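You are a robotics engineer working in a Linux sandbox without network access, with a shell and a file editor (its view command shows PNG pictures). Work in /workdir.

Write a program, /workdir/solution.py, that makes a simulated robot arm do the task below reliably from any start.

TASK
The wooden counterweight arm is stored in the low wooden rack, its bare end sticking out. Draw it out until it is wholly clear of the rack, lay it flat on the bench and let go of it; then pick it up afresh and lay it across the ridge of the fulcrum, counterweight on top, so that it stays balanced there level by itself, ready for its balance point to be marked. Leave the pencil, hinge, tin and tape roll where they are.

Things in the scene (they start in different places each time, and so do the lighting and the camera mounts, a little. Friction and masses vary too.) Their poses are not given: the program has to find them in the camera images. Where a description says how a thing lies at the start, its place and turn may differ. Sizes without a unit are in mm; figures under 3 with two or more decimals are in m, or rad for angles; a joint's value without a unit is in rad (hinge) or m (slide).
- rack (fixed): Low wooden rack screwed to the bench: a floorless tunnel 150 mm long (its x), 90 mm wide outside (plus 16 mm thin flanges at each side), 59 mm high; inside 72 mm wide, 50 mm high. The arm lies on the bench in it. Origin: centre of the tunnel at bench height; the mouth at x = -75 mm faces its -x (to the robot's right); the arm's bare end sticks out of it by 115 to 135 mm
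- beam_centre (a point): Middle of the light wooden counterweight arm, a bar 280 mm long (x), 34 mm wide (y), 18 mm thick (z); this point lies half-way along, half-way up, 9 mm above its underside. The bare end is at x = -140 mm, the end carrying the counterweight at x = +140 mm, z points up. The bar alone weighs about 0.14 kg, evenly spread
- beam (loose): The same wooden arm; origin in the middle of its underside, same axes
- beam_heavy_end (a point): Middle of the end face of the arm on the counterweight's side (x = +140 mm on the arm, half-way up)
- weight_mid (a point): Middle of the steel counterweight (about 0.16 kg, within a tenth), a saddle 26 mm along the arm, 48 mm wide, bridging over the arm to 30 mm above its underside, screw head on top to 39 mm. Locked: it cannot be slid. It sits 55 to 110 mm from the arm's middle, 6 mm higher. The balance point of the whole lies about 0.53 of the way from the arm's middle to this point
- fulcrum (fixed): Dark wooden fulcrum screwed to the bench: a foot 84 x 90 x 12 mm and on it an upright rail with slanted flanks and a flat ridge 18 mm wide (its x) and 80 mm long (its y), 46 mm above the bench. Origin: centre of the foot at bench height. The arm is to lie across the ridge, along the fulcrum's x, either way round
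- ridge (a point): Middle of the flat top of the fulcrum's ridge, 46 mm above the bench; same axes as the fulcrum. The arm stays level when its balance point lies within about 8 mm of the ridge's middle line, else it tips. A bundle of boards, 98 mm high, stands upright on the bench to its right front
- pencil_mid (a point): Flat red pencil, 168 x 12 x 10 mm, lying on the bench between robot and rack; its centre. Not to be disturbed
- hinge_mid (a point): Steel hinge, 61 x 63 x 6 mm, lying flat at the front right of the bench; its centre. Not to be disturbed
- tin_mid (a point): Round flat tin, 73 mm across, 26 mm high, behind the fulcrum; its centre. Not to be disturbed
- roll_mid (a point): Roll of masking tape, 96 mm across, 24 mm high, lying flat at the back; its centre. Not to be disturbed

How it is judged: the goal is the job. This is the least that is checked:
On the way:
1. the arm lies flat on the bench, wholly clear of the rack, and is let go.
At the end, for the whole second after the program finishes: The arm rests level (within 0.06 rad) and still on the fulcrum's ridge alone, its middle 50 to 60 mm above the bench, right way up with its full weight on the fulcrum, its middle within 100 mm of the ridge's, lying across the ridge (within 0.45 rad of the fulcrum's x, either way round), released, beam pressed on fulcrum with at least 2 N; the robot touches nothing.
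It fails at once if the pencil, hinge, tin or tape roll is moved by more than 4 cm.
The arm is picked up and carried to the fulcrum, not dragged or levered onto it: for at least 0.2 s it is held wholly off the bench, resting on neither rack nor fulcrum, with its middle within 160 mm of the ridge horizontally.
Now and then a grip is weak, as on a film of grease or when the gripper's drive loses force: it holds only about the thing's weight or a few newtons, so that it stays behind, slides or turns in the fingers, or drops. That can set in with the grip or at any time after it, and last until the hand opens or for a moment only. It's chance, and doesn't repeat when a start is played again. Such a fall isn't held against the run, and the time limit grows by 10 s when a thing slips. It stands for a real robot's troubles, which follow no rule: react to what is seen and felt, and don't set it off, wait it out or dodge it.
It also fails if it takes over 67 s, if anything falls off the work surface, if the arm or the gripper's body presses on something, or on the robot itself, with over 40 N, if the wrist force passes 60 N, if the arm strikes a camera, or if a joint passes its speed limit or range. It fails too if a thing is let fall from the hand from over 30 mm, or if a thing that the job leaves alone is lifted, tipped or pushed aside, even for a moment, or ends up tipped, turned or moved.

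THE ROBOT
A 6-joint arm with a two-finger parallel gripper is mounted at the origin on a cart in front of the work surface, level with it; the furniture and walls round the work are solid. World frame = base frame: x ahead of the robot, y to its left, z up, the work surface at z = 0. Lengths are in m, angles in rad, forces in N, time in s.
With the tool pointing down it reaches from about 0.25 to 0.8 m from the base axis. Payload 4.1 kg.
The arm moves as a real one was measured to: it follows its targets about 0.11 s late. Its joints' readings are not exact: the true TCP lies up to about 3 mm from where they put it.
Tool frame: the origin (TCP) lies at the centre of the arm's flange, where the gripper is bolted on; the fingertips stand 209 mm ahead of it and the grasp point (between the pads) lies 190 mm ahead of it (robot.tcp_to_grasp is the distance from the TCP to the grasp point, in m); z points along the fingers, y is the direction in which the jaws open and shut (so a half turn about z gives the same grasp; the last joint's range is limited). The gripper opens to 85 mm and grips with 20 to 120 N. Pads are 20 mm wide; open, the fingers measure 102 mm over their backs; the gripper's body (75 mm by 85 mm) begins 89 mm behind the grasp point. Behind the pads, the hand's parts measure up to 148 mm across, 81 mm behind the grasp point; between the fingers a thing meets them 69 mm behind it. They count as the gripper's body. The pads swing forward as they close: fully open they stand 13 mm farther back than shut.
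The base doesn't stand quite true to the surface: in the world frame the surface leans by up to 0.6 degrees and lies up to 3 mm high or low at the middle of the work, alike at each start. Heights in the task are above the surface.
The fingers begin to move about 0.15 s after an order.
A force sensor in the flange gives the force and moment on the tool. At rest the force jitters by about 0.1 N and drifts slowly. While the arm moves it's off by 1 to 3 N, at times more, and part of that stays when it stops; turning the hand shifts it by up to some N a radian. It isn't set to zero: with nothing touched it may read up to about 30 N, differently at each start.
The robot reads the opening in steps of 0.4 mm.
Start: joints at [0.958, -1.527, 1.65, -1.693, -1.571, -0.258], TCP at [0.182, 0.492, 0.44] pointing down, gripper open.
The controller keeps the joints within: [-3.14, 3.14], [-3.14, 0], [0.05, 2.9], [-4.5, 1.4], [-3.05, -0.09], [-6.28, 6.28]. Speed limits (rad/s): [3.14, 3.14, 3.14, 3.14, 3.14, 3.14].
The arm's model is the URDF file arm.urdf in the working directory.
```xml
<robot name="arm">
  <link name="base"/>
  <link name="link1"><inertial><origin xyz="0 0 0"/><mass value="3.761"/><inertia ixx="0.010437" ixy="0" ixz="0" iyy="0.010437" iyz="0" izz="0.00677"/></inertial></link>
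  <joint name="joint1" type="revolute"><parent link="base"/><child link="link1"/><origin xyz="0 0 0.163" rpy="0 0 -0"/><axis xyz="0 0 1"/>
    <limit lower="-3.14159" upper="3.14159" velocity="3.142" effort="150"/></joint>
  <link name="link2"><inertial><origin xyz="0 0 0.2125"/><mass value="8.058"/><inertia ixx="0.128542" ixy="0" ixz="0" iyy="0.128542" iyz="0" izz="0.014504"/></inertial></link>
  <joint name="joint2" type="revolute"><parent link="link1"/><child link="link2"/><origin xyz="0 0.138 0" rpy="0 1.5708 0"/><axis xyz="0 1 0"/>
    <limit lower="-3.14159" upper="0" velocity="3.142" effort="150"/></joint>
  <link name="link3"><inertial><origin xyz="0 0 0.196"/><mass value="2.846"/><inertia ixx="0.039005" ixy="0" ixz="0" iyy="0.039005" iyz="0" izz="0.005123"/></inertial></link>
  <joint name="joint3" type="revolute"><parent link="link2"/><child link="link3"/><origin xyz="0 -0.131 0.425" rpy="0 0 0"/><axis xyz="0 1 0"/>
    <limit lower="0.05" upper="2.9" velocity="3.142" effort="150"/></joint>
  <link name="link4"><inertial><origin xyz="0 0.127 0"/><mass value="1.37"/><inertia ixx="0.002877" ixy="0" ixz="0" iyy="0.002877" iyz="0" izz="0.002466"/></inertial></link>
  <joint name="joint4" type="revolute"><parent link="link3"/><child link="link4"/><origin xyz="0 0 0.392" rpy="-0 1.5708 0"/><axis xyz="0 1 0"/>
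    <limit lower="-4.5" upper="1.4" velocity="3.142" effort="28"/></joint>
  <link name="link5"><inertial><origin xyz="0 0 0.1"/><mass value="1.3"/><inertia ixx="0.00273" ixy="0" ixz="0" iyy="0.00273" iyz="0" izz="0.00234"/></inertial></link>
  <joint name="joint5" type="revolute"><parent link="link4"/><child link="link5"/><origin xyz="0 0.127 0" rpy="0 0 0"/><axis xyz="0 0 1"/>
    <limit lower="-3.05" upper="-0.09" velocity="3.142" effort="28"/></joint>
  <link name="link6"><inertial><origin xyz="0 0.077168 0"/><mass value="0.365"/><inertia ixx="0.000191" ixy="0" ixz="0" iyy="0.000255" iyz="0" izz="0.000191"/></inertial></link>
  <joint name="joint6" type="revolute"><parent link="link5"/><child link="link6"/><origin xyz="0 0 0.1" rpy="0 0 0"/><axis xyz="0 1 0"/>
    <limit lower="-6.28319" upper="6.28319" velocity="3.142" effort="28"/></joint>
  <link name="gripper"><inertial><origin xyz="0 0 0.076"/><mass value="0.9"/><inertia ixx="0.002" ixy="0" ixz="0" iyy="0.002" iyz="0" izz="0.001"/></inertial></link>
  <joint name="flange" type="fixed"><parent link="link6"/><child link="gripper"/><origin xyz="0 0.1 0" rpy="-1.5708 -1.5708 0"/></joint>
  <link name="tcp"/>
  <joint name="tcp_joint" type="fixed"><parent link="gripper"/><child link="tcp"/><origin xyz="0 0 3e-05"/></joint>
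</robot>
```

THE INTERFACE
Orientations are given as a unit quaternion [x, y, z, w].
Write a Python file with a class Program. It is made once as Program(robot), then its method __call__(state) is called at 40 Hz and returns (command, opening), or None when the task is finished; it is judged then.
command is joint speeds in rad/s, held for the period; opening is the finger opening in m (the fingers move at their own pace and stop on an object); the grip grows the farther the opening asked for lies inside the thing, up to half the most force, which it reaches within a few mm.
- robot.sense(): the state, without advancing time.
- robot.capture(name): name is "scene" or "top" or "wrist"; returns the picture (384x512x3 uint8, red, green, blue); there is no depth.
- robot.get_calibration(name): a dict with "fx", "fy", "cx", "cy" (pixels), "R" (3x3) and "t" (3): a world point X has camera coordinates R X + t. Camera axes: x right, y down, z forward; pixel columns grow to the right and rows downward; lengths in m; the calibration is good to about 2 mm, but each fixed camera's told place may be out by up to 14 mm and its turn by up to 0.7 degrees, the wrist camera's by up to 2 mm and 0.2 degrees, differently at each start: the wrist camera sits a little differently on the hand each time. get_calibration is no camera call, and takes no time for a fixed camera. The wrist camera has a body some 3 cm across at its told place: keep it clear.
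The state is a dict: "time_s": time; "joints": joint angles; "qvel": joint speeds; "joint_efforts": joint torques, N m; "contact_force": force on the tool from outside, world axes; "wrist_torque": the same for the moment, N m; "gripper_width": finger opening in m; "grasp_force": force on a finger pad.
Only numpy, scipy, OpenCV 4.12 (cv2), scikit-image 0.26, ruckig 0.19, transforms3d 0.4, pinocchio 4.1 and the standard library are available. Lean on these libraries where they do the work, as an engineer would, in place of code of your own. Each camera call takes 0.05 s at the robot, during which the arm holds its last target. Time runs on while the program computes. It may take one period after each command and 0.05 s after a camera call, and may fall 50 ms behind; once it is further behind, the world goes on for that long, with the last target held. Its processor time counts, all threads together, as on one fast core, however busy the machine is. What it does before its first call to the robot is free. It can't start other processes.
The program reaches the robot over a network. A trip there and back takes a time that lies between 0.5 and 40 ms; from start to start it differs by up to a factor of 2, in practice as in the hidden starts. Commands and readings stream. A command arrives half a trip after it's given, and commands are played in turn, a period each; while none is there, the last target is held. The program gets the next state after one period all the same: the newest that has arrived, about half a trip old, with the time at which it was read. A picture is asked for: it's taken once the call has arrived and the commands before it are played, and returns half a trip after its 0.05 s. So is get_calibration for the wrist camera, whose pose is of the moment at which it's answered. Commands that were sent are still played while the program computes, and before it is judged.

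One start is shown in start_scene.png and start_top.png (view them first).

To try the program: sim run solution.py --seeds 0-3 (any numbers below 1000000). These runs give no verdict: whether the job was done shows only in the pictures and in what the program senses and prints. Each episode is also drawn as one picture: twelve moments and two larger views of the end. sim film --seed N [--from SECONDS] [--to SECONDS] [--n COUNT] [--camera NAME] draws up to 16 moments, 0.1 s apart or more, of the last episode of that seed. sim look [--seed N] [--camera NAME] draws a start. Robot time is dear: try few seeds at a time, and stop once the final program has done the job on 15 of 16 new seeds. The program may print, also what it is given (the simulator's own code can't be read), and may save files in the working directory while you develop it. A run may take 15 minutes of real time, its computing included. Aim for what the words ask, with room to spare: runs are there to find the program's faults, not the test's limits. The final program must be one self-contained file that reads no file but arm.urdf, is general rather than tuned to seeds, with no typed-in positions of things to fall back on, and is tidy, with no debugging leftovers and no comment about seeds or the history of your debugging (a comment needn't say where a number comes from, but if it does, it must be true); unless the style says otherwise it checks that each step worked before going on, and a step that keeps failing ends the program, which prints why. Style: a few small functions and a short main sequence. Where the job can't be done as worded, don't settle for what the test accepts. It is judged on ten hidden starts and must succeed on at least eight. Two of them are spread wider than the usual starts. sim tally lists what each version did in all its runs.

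View /workdir/start_scene.png

View /workdir/start_top.png

```bash
cd /workdir; ls -la; sim --help; sim run --help; sim look --help; sim film --help; nproc
```

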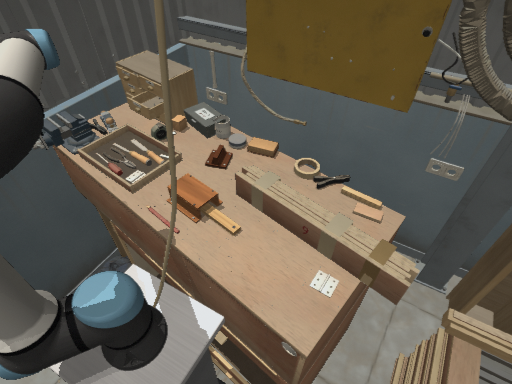

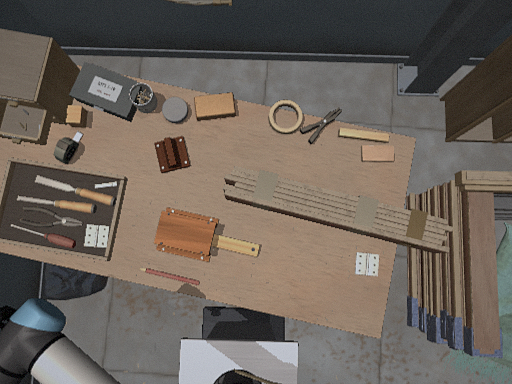

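```text
total 636
drwxr-xr-x  3 agent agent   4096 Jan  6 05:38 .
drwxr-xr-x 23 root  root    4096 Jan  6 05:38 ..
-rw-r--r--  1 agent agent   2852 Jan  1  1970 arm.urdf
drwxr-xr-x  2 agent agent   4096 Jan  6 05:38 pics
-rw-r--r--  1 agent agent 280041 Jan  1  1970 start_scene.png
-rw-r--r--  1 agent agent 348734 Jan  1  1970 start_top.png
usage: sim [-h] {run,look,film,tally} ...

positional arguments:
  {run,look,film,tally}

options:
  -h, --help            show this help message and exit
usage: sim run [-h] [--seeds SEEDS] [--film] program

positional arguments:
  program

options:
  -h, --help     show this help message and exit
  --seeds SEEDS
  --film
usage: sim look [-h] [--seed SEED] [--camera CAMERA]

options:
  -h, --help       show this help message and exit
  --seed SEED
  --camera CAMERA
usage: sim film [-h] [--seed SEED] [--from START] [--to STOP] [--n N]
                [--camera CAMERA]

options:
  -h, --help       show this help message and exit
  --seed SEED
  --from START
  --to STOP
  --n N
  --camera CAMERA
4
```

```bash
cd /workdir; for s in 1 2 3 4 5 6; do sim look --seed $s --camera top; done; sim look --seed 1 --camera wrist; sim look --seed 1; ls pics; sim tally; python3 -c "import cv2;im=cv2.imread('start_top.png');cv2.imwrite('/tmp/a.png',cv2.resize(im[80:330,100:420],None,fx=4,fy=4,interpolation=cv2.INTER_CUBIC))"
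```

View /tmp/a.png

```text
picture: /workdir/pics/look_1.png
picture: /workdir/pics/look_2.png
picture: /workdir/pics/look_3.png
picture: /workdir/pics/look_4.png
picture: /workdir/pics/look_5.png
picture: /workdir/pics/look_6.png
picture: /workdir/pics/look_7.png
picture: /workdir/pics/look_8.png
look_1.png
look_2.png
look_3.png
look_4.png
look_5.png
look_6.png
look_7.png
look_8.png
no runs yet
```

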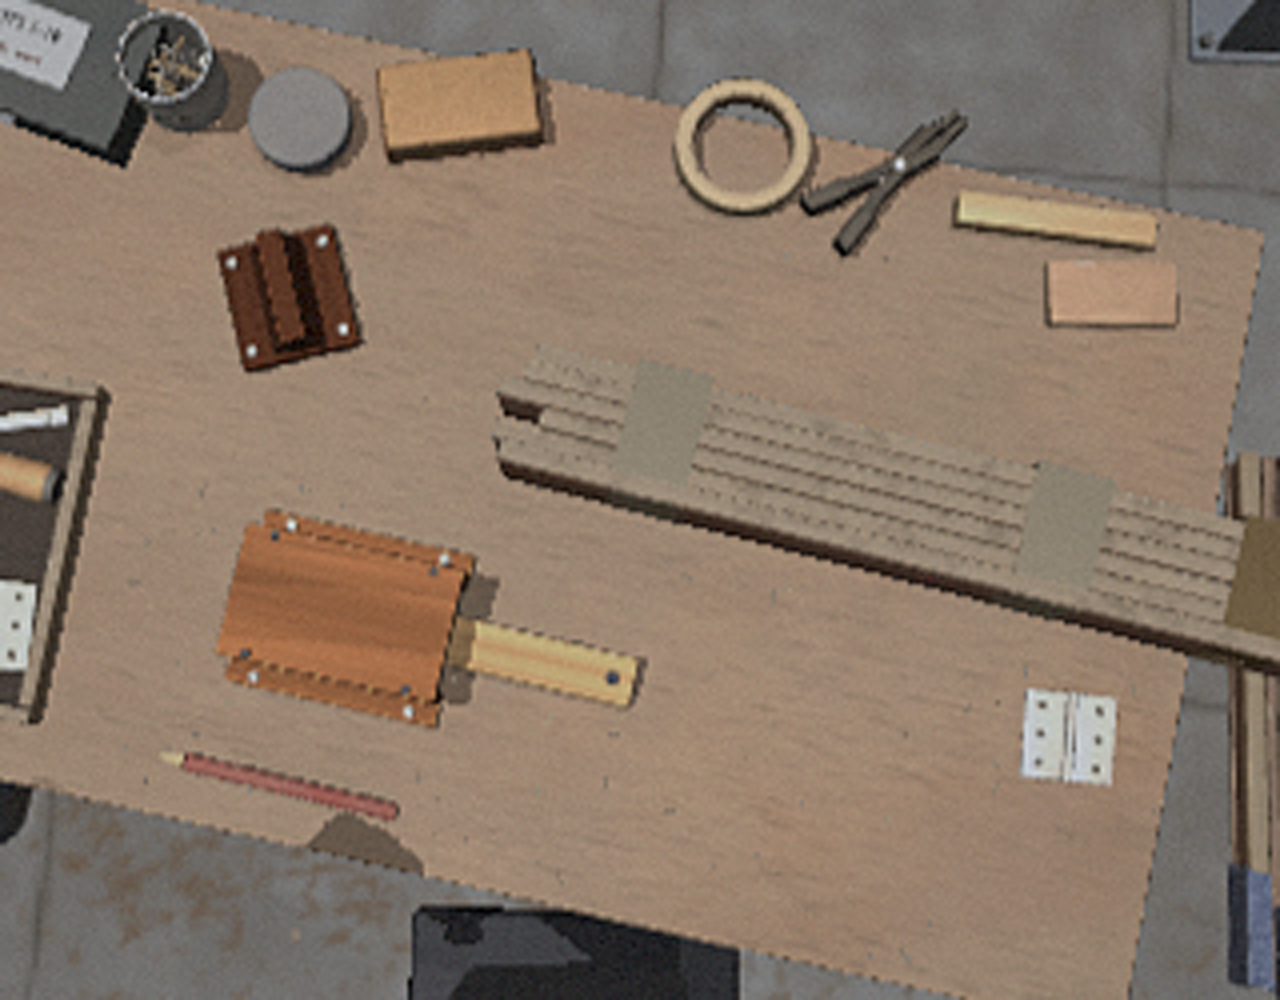

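```bash
cd /workdir; python3 -c "
import cv2,numpy as np
a=[cv2.imread(f'pics/look_{i}.png') for i in range(1,9)]
print([x.shape for x in a])
a=[cv2.resize(x,(512,384)) for x in a]+[np.zeros((384,512,3),np.uint8)]
cv2.imwrite('/tmp/a.png',np.vstack([np.hstack(a[i:i+3]) for i in (0,3,6)]))"
```

View /tmp/a.png

```text
[(384, 512, 3), (384, 512, 3), (384, 512, 3), (384, 512, 3), (384, 512, 3), (384, 512, 3), (384, 512, 3), (384, 512, 3)]
```

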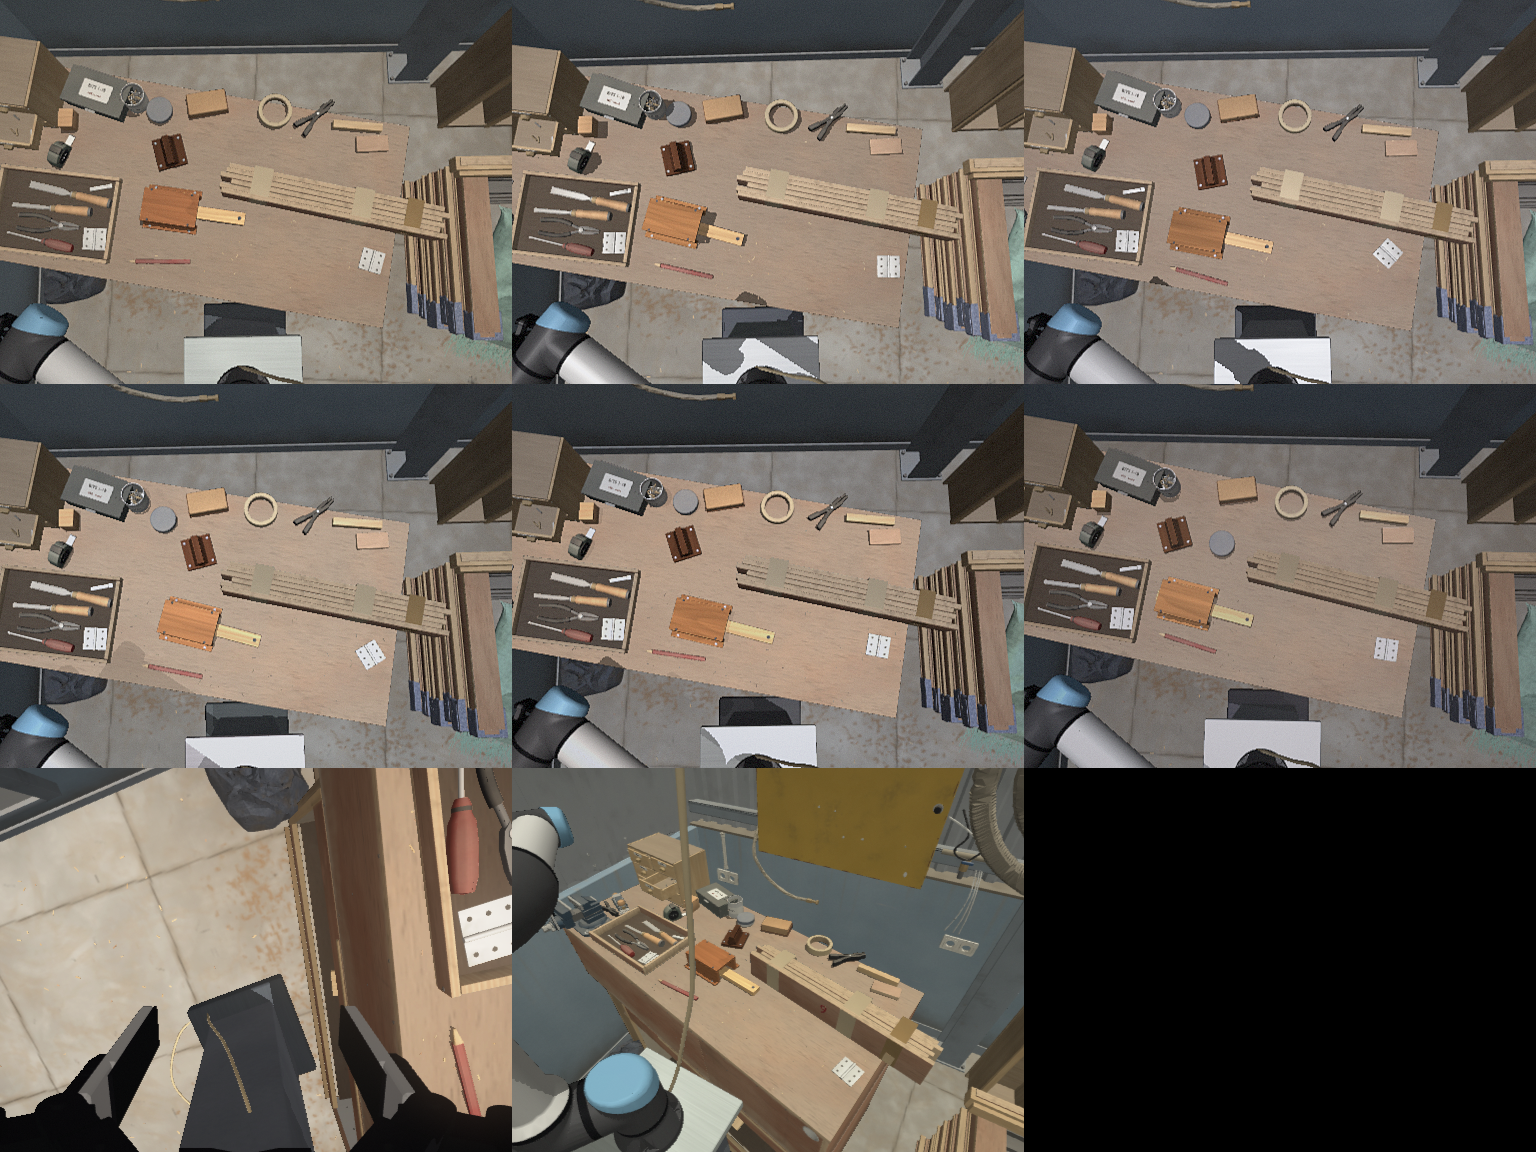

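```bash
cd /workdir; mkdir -p dev; cat > dev/probe.py <<'E'
import numpy as np, pinocchio as pin, pickle
np.set_printoptions(precision=4,suppress=True)
class Program:
    def __init__(s,robot):
        s.r=robot
    def __call__(s,st):
        m=pin.buildModelFromUrdf('arm.urdf');d=m.createData()
        pin.framesForwardKinematics(m,d,np.array(st['joints']));T=d.oMf[m.getFrameId('tcp')]
        print(st,T,s.r.tcp_to_grasp,[a for a in dir(s.r) if a[0]!='_'])
        o={}
        for n in('top','scene','wrist'):
            c=s.r.get_calibration(n);o[n]=(s.r.capture(n),c);print(n,c)
            R=np.array(c['R']);C=pin.SE3(R.T,-R.T@np.array(c['t']));print(C)
        print(T.inverse()*C)
        pickle.dump(o,open('dev/probe.pkl','wb'))
E
sim run dev/probe.py --seeds 1
```

```text
seed 1: ran (1.45 s)
  peaks (forces smoothed over 0.04 s; joint_speed as a share of its limit): {'wrist_N': 0.03, 'joint_speed': 0.0}
  printed:
    {'time_s': 0.0, 'joints': array([ 0.9579, -1.5271,  1.6496, -1.6932, -1.5708, -0.2581]), 'qvel': array([-0.0001, -0.    , -0.0008, -0.0005,  0.0014,  0.0012]), 'joint_efforts': array([  0.0681, -25.0345, -22.9504,  -2.5333,   0.0107,   0.0153]), 'contact_force': array([  1.7715, -12.6642,  -5.5669]), 'wrist_torque': array([-0.1224,  0.058 , -0.1476]), 'grasp_force': 0.0, 'gripper_width': 0.085306}   R =
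          0.3474     0.937717 -5.77897e-05
        0.937717      -0.3474 -9.47361e-05
    -0.000108912 -2.12791e-05           -1
      p = 0.182393 0.492307 0.439648
     0.1897 ['MotionError', 'capture', 'get_calibration', 'sense', 'tcp_to_grasp']
    top {'fx': 489.57195577960937, 'fy': 489.57195577960937, 'cx': 251.3461444253868, 'cy': 194.86714539241459, 'R': array([[-0.0189, -0.9998, -0.0047],
           [-0.9911,  0.0193, -0.1315],
           [ 0.1316,  0.0022, -0.9913]]), 't': array([-0.0049,  0.521 ,  1.3009])}
      R =
      -0.018865   -0.991123    0.131606
      -0.999811    0.019325  0.00221925
    -0.00474283   -0.131539     -0.9913
      p =  0.345123 -0.017861   1.35806
    
    scene {'fx': 321.9213321171777, 'fy': 321.9213321171777, 'cx': 258.3196835779631, 'cy': 194.4299073154498, 'R': array([[ 0.4806, -0.8769, -0.0084],
           [-0.5993, -0.3214, -0.7331],
           [ 0.6402,  0.3574, -0.68  ]]), 't': array([-0.2826,  0.3765,  0.7438])}
      R =
       0.480595   -0.599329    0.640182
      -0.876902   -0.321437     0.35738
    -0.00841009   -0.733132   -0.680034
      p = -0.114749  -0.39258  0.779449
    
    wrist {'fx': 399.59965739315226, 'fy': 399.59965739315226, 'cx': 252.40445248430555, 'cy': 193.41561243386346, 'R': array([[ 0.9379, -0.3468, -0.0008],
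           [-0.3353, -0.9074,  0.2534],
           [-0.0886, -0.2374, -0.9674]]), 't': array([-0.0013,  0.4745,  0.5592])}
      R =
        0.937922    -0.335333   -0.0886257
       -0.346846    -0.907371    -0.237434
    -0.000796874     0.253434    -0.967352
      p = 0.209903 0.562842  0.42066
    
      R =
     0.000590765     -0.96738     -0.25333
               1  0.000767959 -0.000600575
     0.000775531    -0.253329      0.96738
      p =  0.0757012 0.00129339    0.01898
1 run
```

```bash
cd /workdir; mkdir -p dev/top; for s in $(seq 0 39); do f=$(sim look --seed $s --camera top | awk '{print $2}'); mv $f dev/top/$s.png; done
cat > dev/o.py <<'E'
import cv2,numpy as np,pickle
o=pickle.load(open('dev/probe.pkl','rb'));im,c=o['top']
xs=np.arange(.85,.15,-.001);ys=np.arange(.5,-.5,-.001)
out=[]
for z in (0,.098):
    X,Y=np.meshgrid(xs,ys,indexing='ij');P=np.stack([X,Y,0*X+z],-1)@c['R'].T+c['t']
    r=cv2.remap(im[...,::-1],(c['fx']*P[...,0]/P[...,2]+c['cx']).astype('f'),(c['fy']*P[...,1]/P[...,2]+c['cy']).astype('f'),cv2.INTER_CUBIC)
    r[50::100]=255;r[:,::100]=255;out.append(r)
cv2.imwrite('/tmp/a.png',np.vstack(out))
a=[cv2.imread(f'dev/top/{i}.png')[80:320,90:410] for i in range(40)]
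cv2.imwrite('/tmp/b.png',np.vstack([np.hstack(a[i:i+6]) for i in range(0,36,6)]))
E
python3 dev/o.py
```

View /tmp/a.png

View /tmp/b.png

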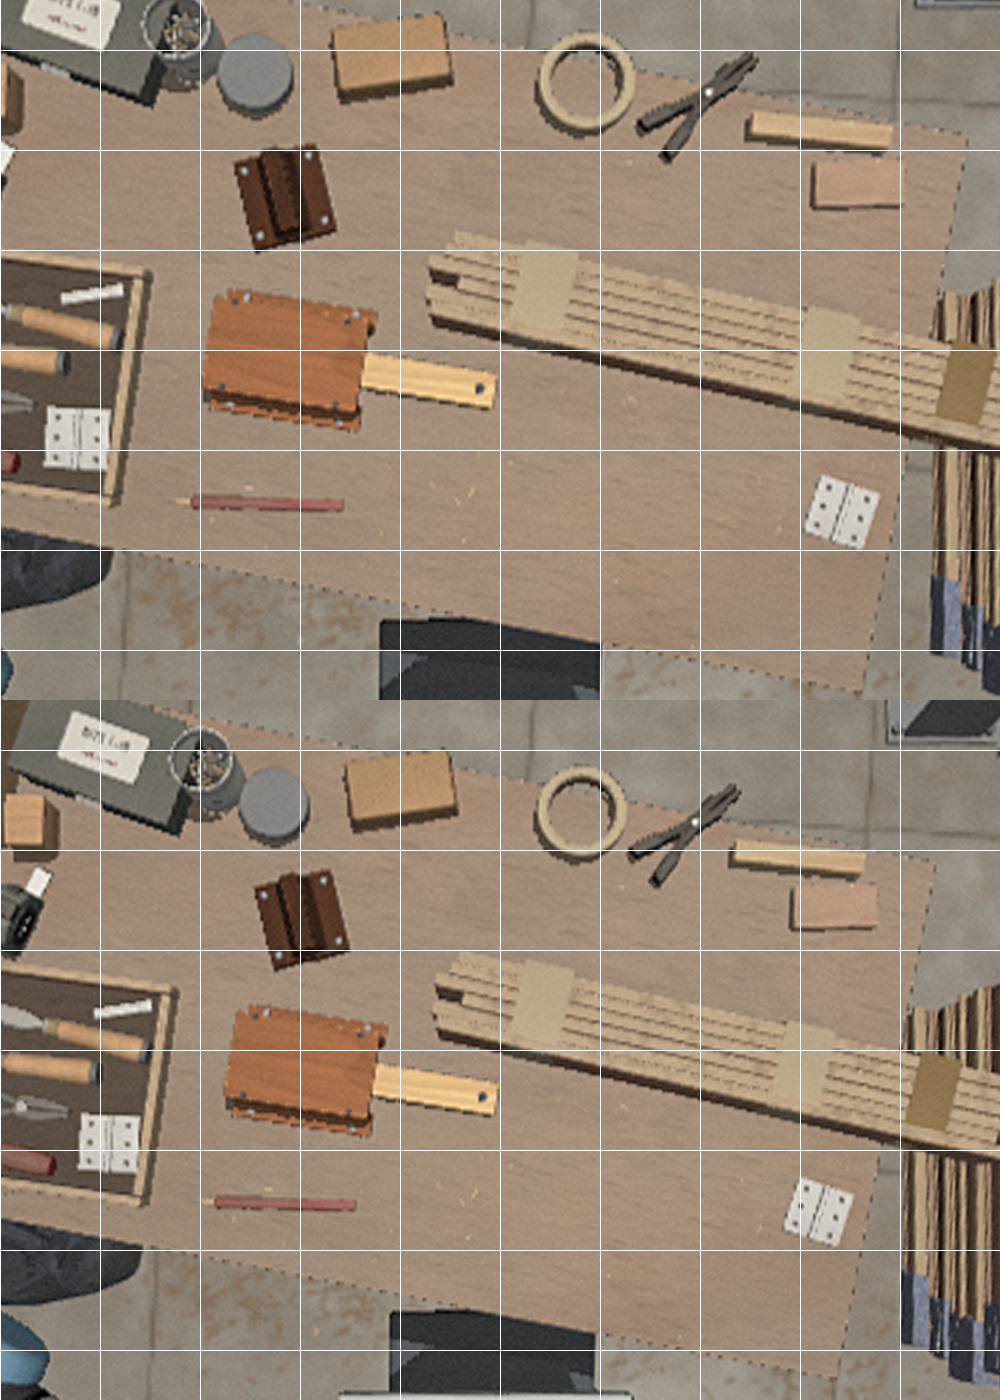

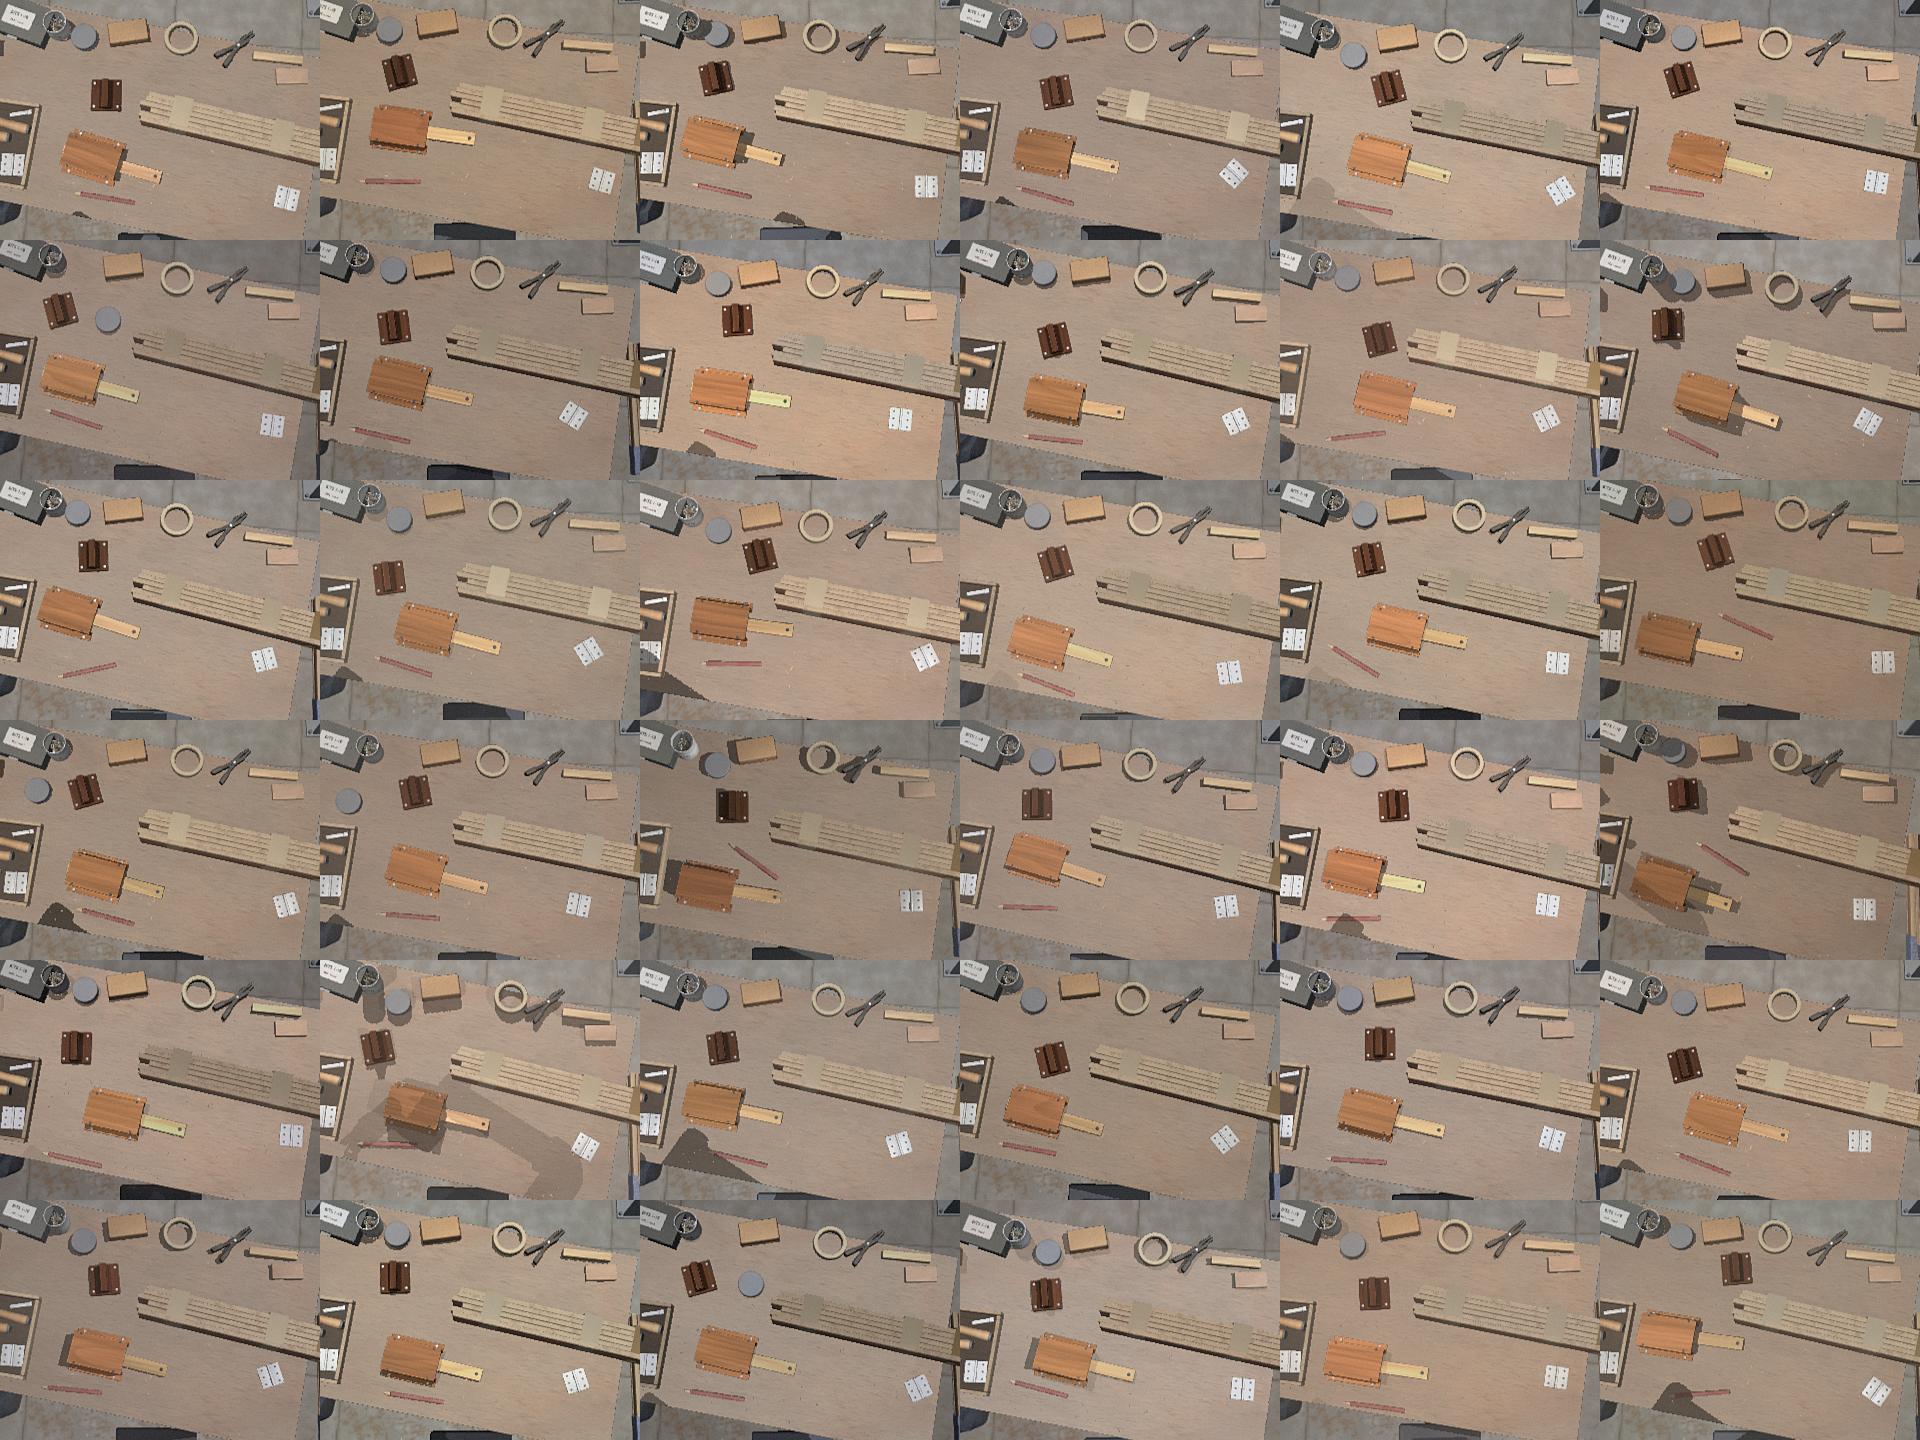

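```bash
cd /workdir; cat > dev/c.py <<'E'
import cv2,numpy as np,pickle
from skimage.measure import label,regionprops
o=pickle.load(open('dev/probe.pkl','rb'));_,c=o['top']
xs=np.arange(.8,.25,-.002);ys=np.arange(.5,-.5,-.002)
X,Y=np.meshgrid(xs,ys,indexing='ij');P=np.stack([X,Y,0*X+.04],-1)@c['R'].T+c['t']
out=[]
for i in range(40):
    im=cv2.imread(f'dev/top/{i}.png')
    r=cv2.remap(im,(c['fx']*P[...,0]/P[...,2]+c['cx']).astype('f'),(c['fy']*P[...,1]/P[...,2]+c['cy']).astype('f'),cv2.INTER_LINEAR)
    L=np.log(cv2.GaussianBlur(r.astype('f'),(0,0),1)+4);L-=np.median(L,axis=(0,1))
    red=L[...,2]-L[...,1]
    m=cv2.morphologyEx((red>.17).astype('u1'),cv2.MORPH_CLOSE,np.ones((5,5)))
    m=cv2.morphologyEx(m,cv2.MORPH_OPEN,np.ones((15,15)))
    print(i,[(int(p.area*4),np.round([.8-p.centroid[0]*.002,.5-p.centroid[1]*.002],3).tolist(),round(float(p.intensity_mean),2),round(p.orientation,2)) for p in regionprops(label(m),red)])
    out.append(np.clip(red*400+60,0,255).astype('u1'))
cv2.imwrite('/tmp/b.png',np.vstack([np.hstack(out[i:i+4]) for i in range(8,28,4)]))
E
python3 dev/c.py
cat > dev/probe2.py <<'E'
import numpy as np, pinocchio as pin, pickle, ruckig, time
np.set_printoptions(precision=4,suppress=True)
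DT=.025
class Program:
    def __init__(s,robot):
        s.m=pin.buildModelFromUrdf('arm.urdf');s.d=s.m.createData();s.f=s.m.getFrameId('tcp')
        s.r=robot;s.st=robot.sense();s.q=np.array(s.st['joints']);T=s.fk(s.q)
        s.pose=np.r_[T.translation-[0,0,.209],np.arctan2(T.rotation[1,0],T.rotation[0,0])];s.op=.085;s.g=s.main();s.log=[];s.v=[]
    def fk(s,q):
        pin.framesForwardKinematics(s.m,s.d,q);return s.d.oMf[s.f].copy()
    def step(s,p):
        G=pin.SE3(pin.rpy.rpyToMatrix(np.pi,0,p[3]),p[:3]+[0,0,.209]);q=s.q.copy()
        for _ in range(3):
            e=pin.log(s.fk(q).actInv(G)).vector;q+=np.linalg.solve(pin.computeFrameJacobian(s.m,s.d,q,s.f),e)
        v=(q-s.q)/DT;s.q=q;s.pose=p;return v,s.op
    def move(s,g,v=.4,stop=None):
        i=ruckig.InputParameter(4);i.current_position=s.pose;i.target_position=g;i.max_velocity=[v]*3+[1.8];i.max_acceleration=[1.2]*3+[5];i.max_jerk=[8]*3+[30];i.synchronization=ruckig.Synchronization.Phase
        t=ruckig.Trajectory(4);ruckig.Ruckig(4).calculate(i,t)
        for k in np.arange(DT,t.duration+DT,DT):
            if stop and stop():return
            yield s.step(np.array(t.at_time(k)[0]))
    def wait(s,t):
        for _ in range(round(t/DT)):yield s.step(s.pose)
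    def look(s,n='wrist'):
        yield from s.wait(.3)
        im=s.r.capture(n);c=s.r.get_calibration(n);s.v.append((im,c,s.pose))
        C=pin.SE3(c['R'].T,-c['R'].T@c['t']);E=s.fk(s.q).actInv(C)
        print(s.st['time_s'],E.translation,pin.log3(E.rotation),s.r.sense()['joints']-s.q)
    def main(s):
        yield from s.look('top')
        for p in([.45,.15,.22],[.51,.15,.22],[.57,.27,.22],[.63,.27,.22],[.63,.17,.1],[.45,.05,.1]):
            yield from s.move(np.r_[p,1.5]);yield from s.look()
        if TOUCH:
            s.op=.034
            for x,y in([.37,-.08],):
                yield from s.move([x,y,.1,1.5]);yield from s.move([x,y,.008,1.5]);yield from s.wait(.5);f=s.st['contact_force'][2]
                yield from s.move([x,y,-.012,1.5],.01,lambda:s.st['contact_force'][2]>f+4);yield from s.wait(.5)
                print('touch',s.pose,s.fk(s.st['joints']).translation[2]-.209,s.st['contact_force'][2]-f)
                yield from s.move([x,y,.05,1.5])
        pickle.dump((s.v,s.log),open(f'dev/p2_{int(time.time())}.pkl','wb'))
    def __call__(s,st):
        s.st=st;s.log.append((st,s.pose,s.fk(st['joints']).translation));return next(s.g,None)
TOUCH=1
E
sim run dev/probe2.py --seeds 0,23; ls dev
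```

View /tmp/b.png

```text
0 [(6092, [0.579, 0.138], 0.25, -0.03), (16152, [0.412, 0.176], 0.23, 1.27)]
1 [(6196, [0.646, 0.21], 0.25, 0.02), (16928, [0.487, 0.208], 0.26, 1.36)]
2 [(6304, [0.628, 0.22], 0.26, 0.14), (15056, [0.454, 0.233], 0.21, 1.31)]
3 [(6256, [0.588, 0.163], 0.26, 0.14), (15104, [0.423, 0.197], 0.21, 1.35)]
4 [(6372, [0.598, 0.13], 0.27, 0.12), (16212, [0.404, 0.157], 0.22, 1.25)]
5 [(5884, [0.623, 0.204], 0.26, 0.22), (14720, [0.412, 0.159], 0.23, 1.36)]
6 [(4164, [0.65, 0.268], 0.2, -1.37), (14452, [0.461, 0.232], 0.19, 1.29)]
7 [(6792, [0.603, 0.224], 0.29, 0.03), (16448, [0.45, 0.213], 0.23, 1.32)]
8 [(6608, [0.62, 0.161], 0.29, 0.02), (15308, [0.426, 0.207], 0.23, 1.36)]
9 [(6172, [0.566, 0.168], 0.3, 0.25), (15000, [0.403, 0.17], 0.22, 1.36)]
10 [(5684, [0.568, 0.153], 0.2, 0.53), (15468, [0.408, 0.143], 0.22, 1.34)]
11 [(6184, [0.611, 0.244], 0.26, -0.54), (15944, [0.407, 0.142], 0.22, 1.27)]
12 [(5924, [0.632, 0.169], 0.25, 0.04), (14984, [0.478, 0.24], 0.23, 1.26)]
13 [(6132, [0.574, 0.237], 0.22, 0.45), (15404, [0.432, 0.139], 0.22, 1.33)]
14 [(5724, [0.634, 0.098], 0.25, 0.14), (16144, [0.454, 0.206], 0.22, 1.33)]
15 [(5364, [0.612, 0.165], 0.2, 0.09), (15340, [0.397, 0.209], 0.21, 1.31)]
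16 [(6244, [0.624, 0.184], 0.28, 0.26), (15756, [0.429, 0.109], 0.24, 1.31)]
17 [(5320, [0.648, 0.109], 0.21, 0.88), (15136, [0.408, 0.242], 0.19, 1.33)]
18 [(6040, [0.646, 0.194], 0.26, 0.26), (15048, [0.416, 0.165], 0.21, 1.23)]
19 [(5456, [0.644, 0.165], 0.22, -0.0), (14952, [0.429, 0.165], 0.22, 1.28)]
20 [(5572, [0.602, 0.171], 0.24, -0.01), (16524, [0.387, 0.245], 0.24, 1.32)]
21 [(2920, [0.609, 0.232], 0.19, 0.02), (15340, [0.461, 0.217], 0.21, 1.29)]
22 [(6240, [0.604, 0.116], 0.27, 0.12), (15548, [0.424, 0.226], 0.25, 1.35)]
23 [(6400, [0.637, 0.199], 0.27, 0.17), (15660, [0.397, 0.256], 0.22, 1.24)]
24 [(6752, [0.602, 0.218], 0.26, -0.11), (15048, [0.419, 0.116], 0.21, 1.36)]
25 [(4812, [0.607, 0.276], 0.21, -0.51), (14972, [0.435, 0.17], 0.21, 1.29)]
26 [(6040, [0.6, 0.2], 0.22, 0.07), (14804, [0.445, 0.229], 0.2, 1.35)]
27 [(6220, [0.567, 0.174], 0.28, 0.16), (15348, [0.43, 0.22], 0.24, 1.25)]
28 [(6796, [0.61, 0.153], 0.26, -0.12), (15864, [0.421, 0.185], 0.22, 1.26)]
29 [(5872, [0.552, 0.193], 0.26, 0.04), (14940, [0.404, 0.116], 0.21, 1.3)]
30 [(6376, [0.622, 0.14], 0.24, -0.08), (16124, [0.42, 0.161], 0.23, 1.27)]
31 [(6104, [0.629, 0.224], 0.27, 0.05), (15268, [0.403, 0.177], 0.23, 1.38)]
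32 [(6228, [0.628, 0.266], 0.29, 0.22), (15740, [0.424, 0.193], 0.23, 1.26)]
33 [(6344, [0.581, 0.19], 0.25, 0.07), (15200, [0.404, 0.145], 0.23, 1.34)]
34 [(2828, [0.585, 0.185], 0.19, -0.05), (15528, [0.4, 0.223], 0.22, 1.38)]
35 [(1680, [0.645, 0.068], 0.19, 1.57), (15488, [0.472, 0.243], 0.21, 1.35)]
36 [(5968, [0.57, 0.218], 0.24, 0.43), (15260, [0.398, 0.222], 0.22, 1.29)]
37 [(6480, [0.631, 0.132], 0.26, 0.13), (14628, [0.475, 0.179], 0.19, 1.38)]
38 [(6048, [0.634, 0.065], 0.21, -0.04), (15824, [0.446, 0.172], 0.23, 1.34)]
39 [(6556, [0.636, 0.133], 0.3, 0.0), (15288, [0.464, 0.185], 0.23, 1.29)]
seed 0: ran (13.51 s)
  peaks (forces smoothed over 0.04 s; joint_speed as a share of its limit): {'wrist_N': 45.42, 'joint_speed': 0.47}
  printed:
    0.3 [-0.4112  0.3366 -0.9293] [0.0414 0.2165 2.7824] [ 0. -0. -0. -0.  0.  0.]
    2.0 [0.0757 0.0013 0.019 ] [-0.2005 -0.2016  1.5608] [-0.  0. -0. -0. -0.  0.]
    2.975 [0.0757 0.0013 0.019 ] [-0.2005 -0.2016  1.5608] [ 0.  0.  0.  0. -0.  0.]
    4.15 [0.0757 0.0013 0.019 ] [-0.2005 -0.2016  1.5607] [ 0. -0.  0. -0.  0. -0.]
    5.125 [0.0757 0.0013 0.019 ] [-0.2005 -0.2016  1.5608] [-0. -0.  0. -0. -0.  0.]
    6.3083 [0.0757 0.0013 0.019 ] [-0.2005 -0.2016  1.5608] [ 0.  0. -0.  0. -0.  0.]
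    7.6083 [0.0757 0.0013 0.019 ] [-0.2005 -0.2016  1.5608] [-0. -0. -0. -0. -0.  0.]
    touch [ 0.37   -0.08   -0.0051  1.5   ] -0.004319751508906122 41.32112616543748
seed 23: ran (13.51 s)
  peaks (forces smoothed over 0.04 s; joint_speed as a share of its limit): {'wrist_N': 45.47, 'joint_speed': 0.47}
  printed:
    0.3 [-0.4348  0.3202 -0.9482] [0.0128 0.2177 2.7635] [ 0. -0.  0.  0.  0. -0.]
    2.0 [0.0757 0.0013 0.019 ] [-0.2005 -0.2016  1.5608] [-0. -0. -0.  0. -0.  0.]
    2.975 [0.0757 0.0013 0.019 ] [-0.2005 -0.2016  1.5607] [ 0.  0.  0.  0. -0. -0.]
    4.15 [0.0757 0.0013 0.019 ] [-0.2005 -0.2016  1.5607] [ 0. -0. -0.  0.  0. -0.]
    5.125 [0.0757 0.0013 0.019 ] [-0.2005 -0.2016  1.5607] [0. 0. 0. 0. 0. 0.]
    6.3083 [0.0757 0.0013 0.019 ] [-0.2005 -0.2016  1.5608] [-0. -0. -0.  0. -0.  0.]
    7.6083 [0.0757 0.0013 0.019 ] [-0.2005 -0.2016  1.5608] [-0. -0. -0.  0. -0.  0.]
    touch [ 0.37   -0.08   -0.0051  1.5   ] -0.004326403643941518 41.95123614707093
seed 0 drawn, picture: /workdir/pics/film_3_0.png
seed 23 drawn, picture: /workdir/pics/film_3_23.png
2 run
c.py
o.py
p2_1799216627.pkl
probe.pkl
probe.py
probe2.py
top
```

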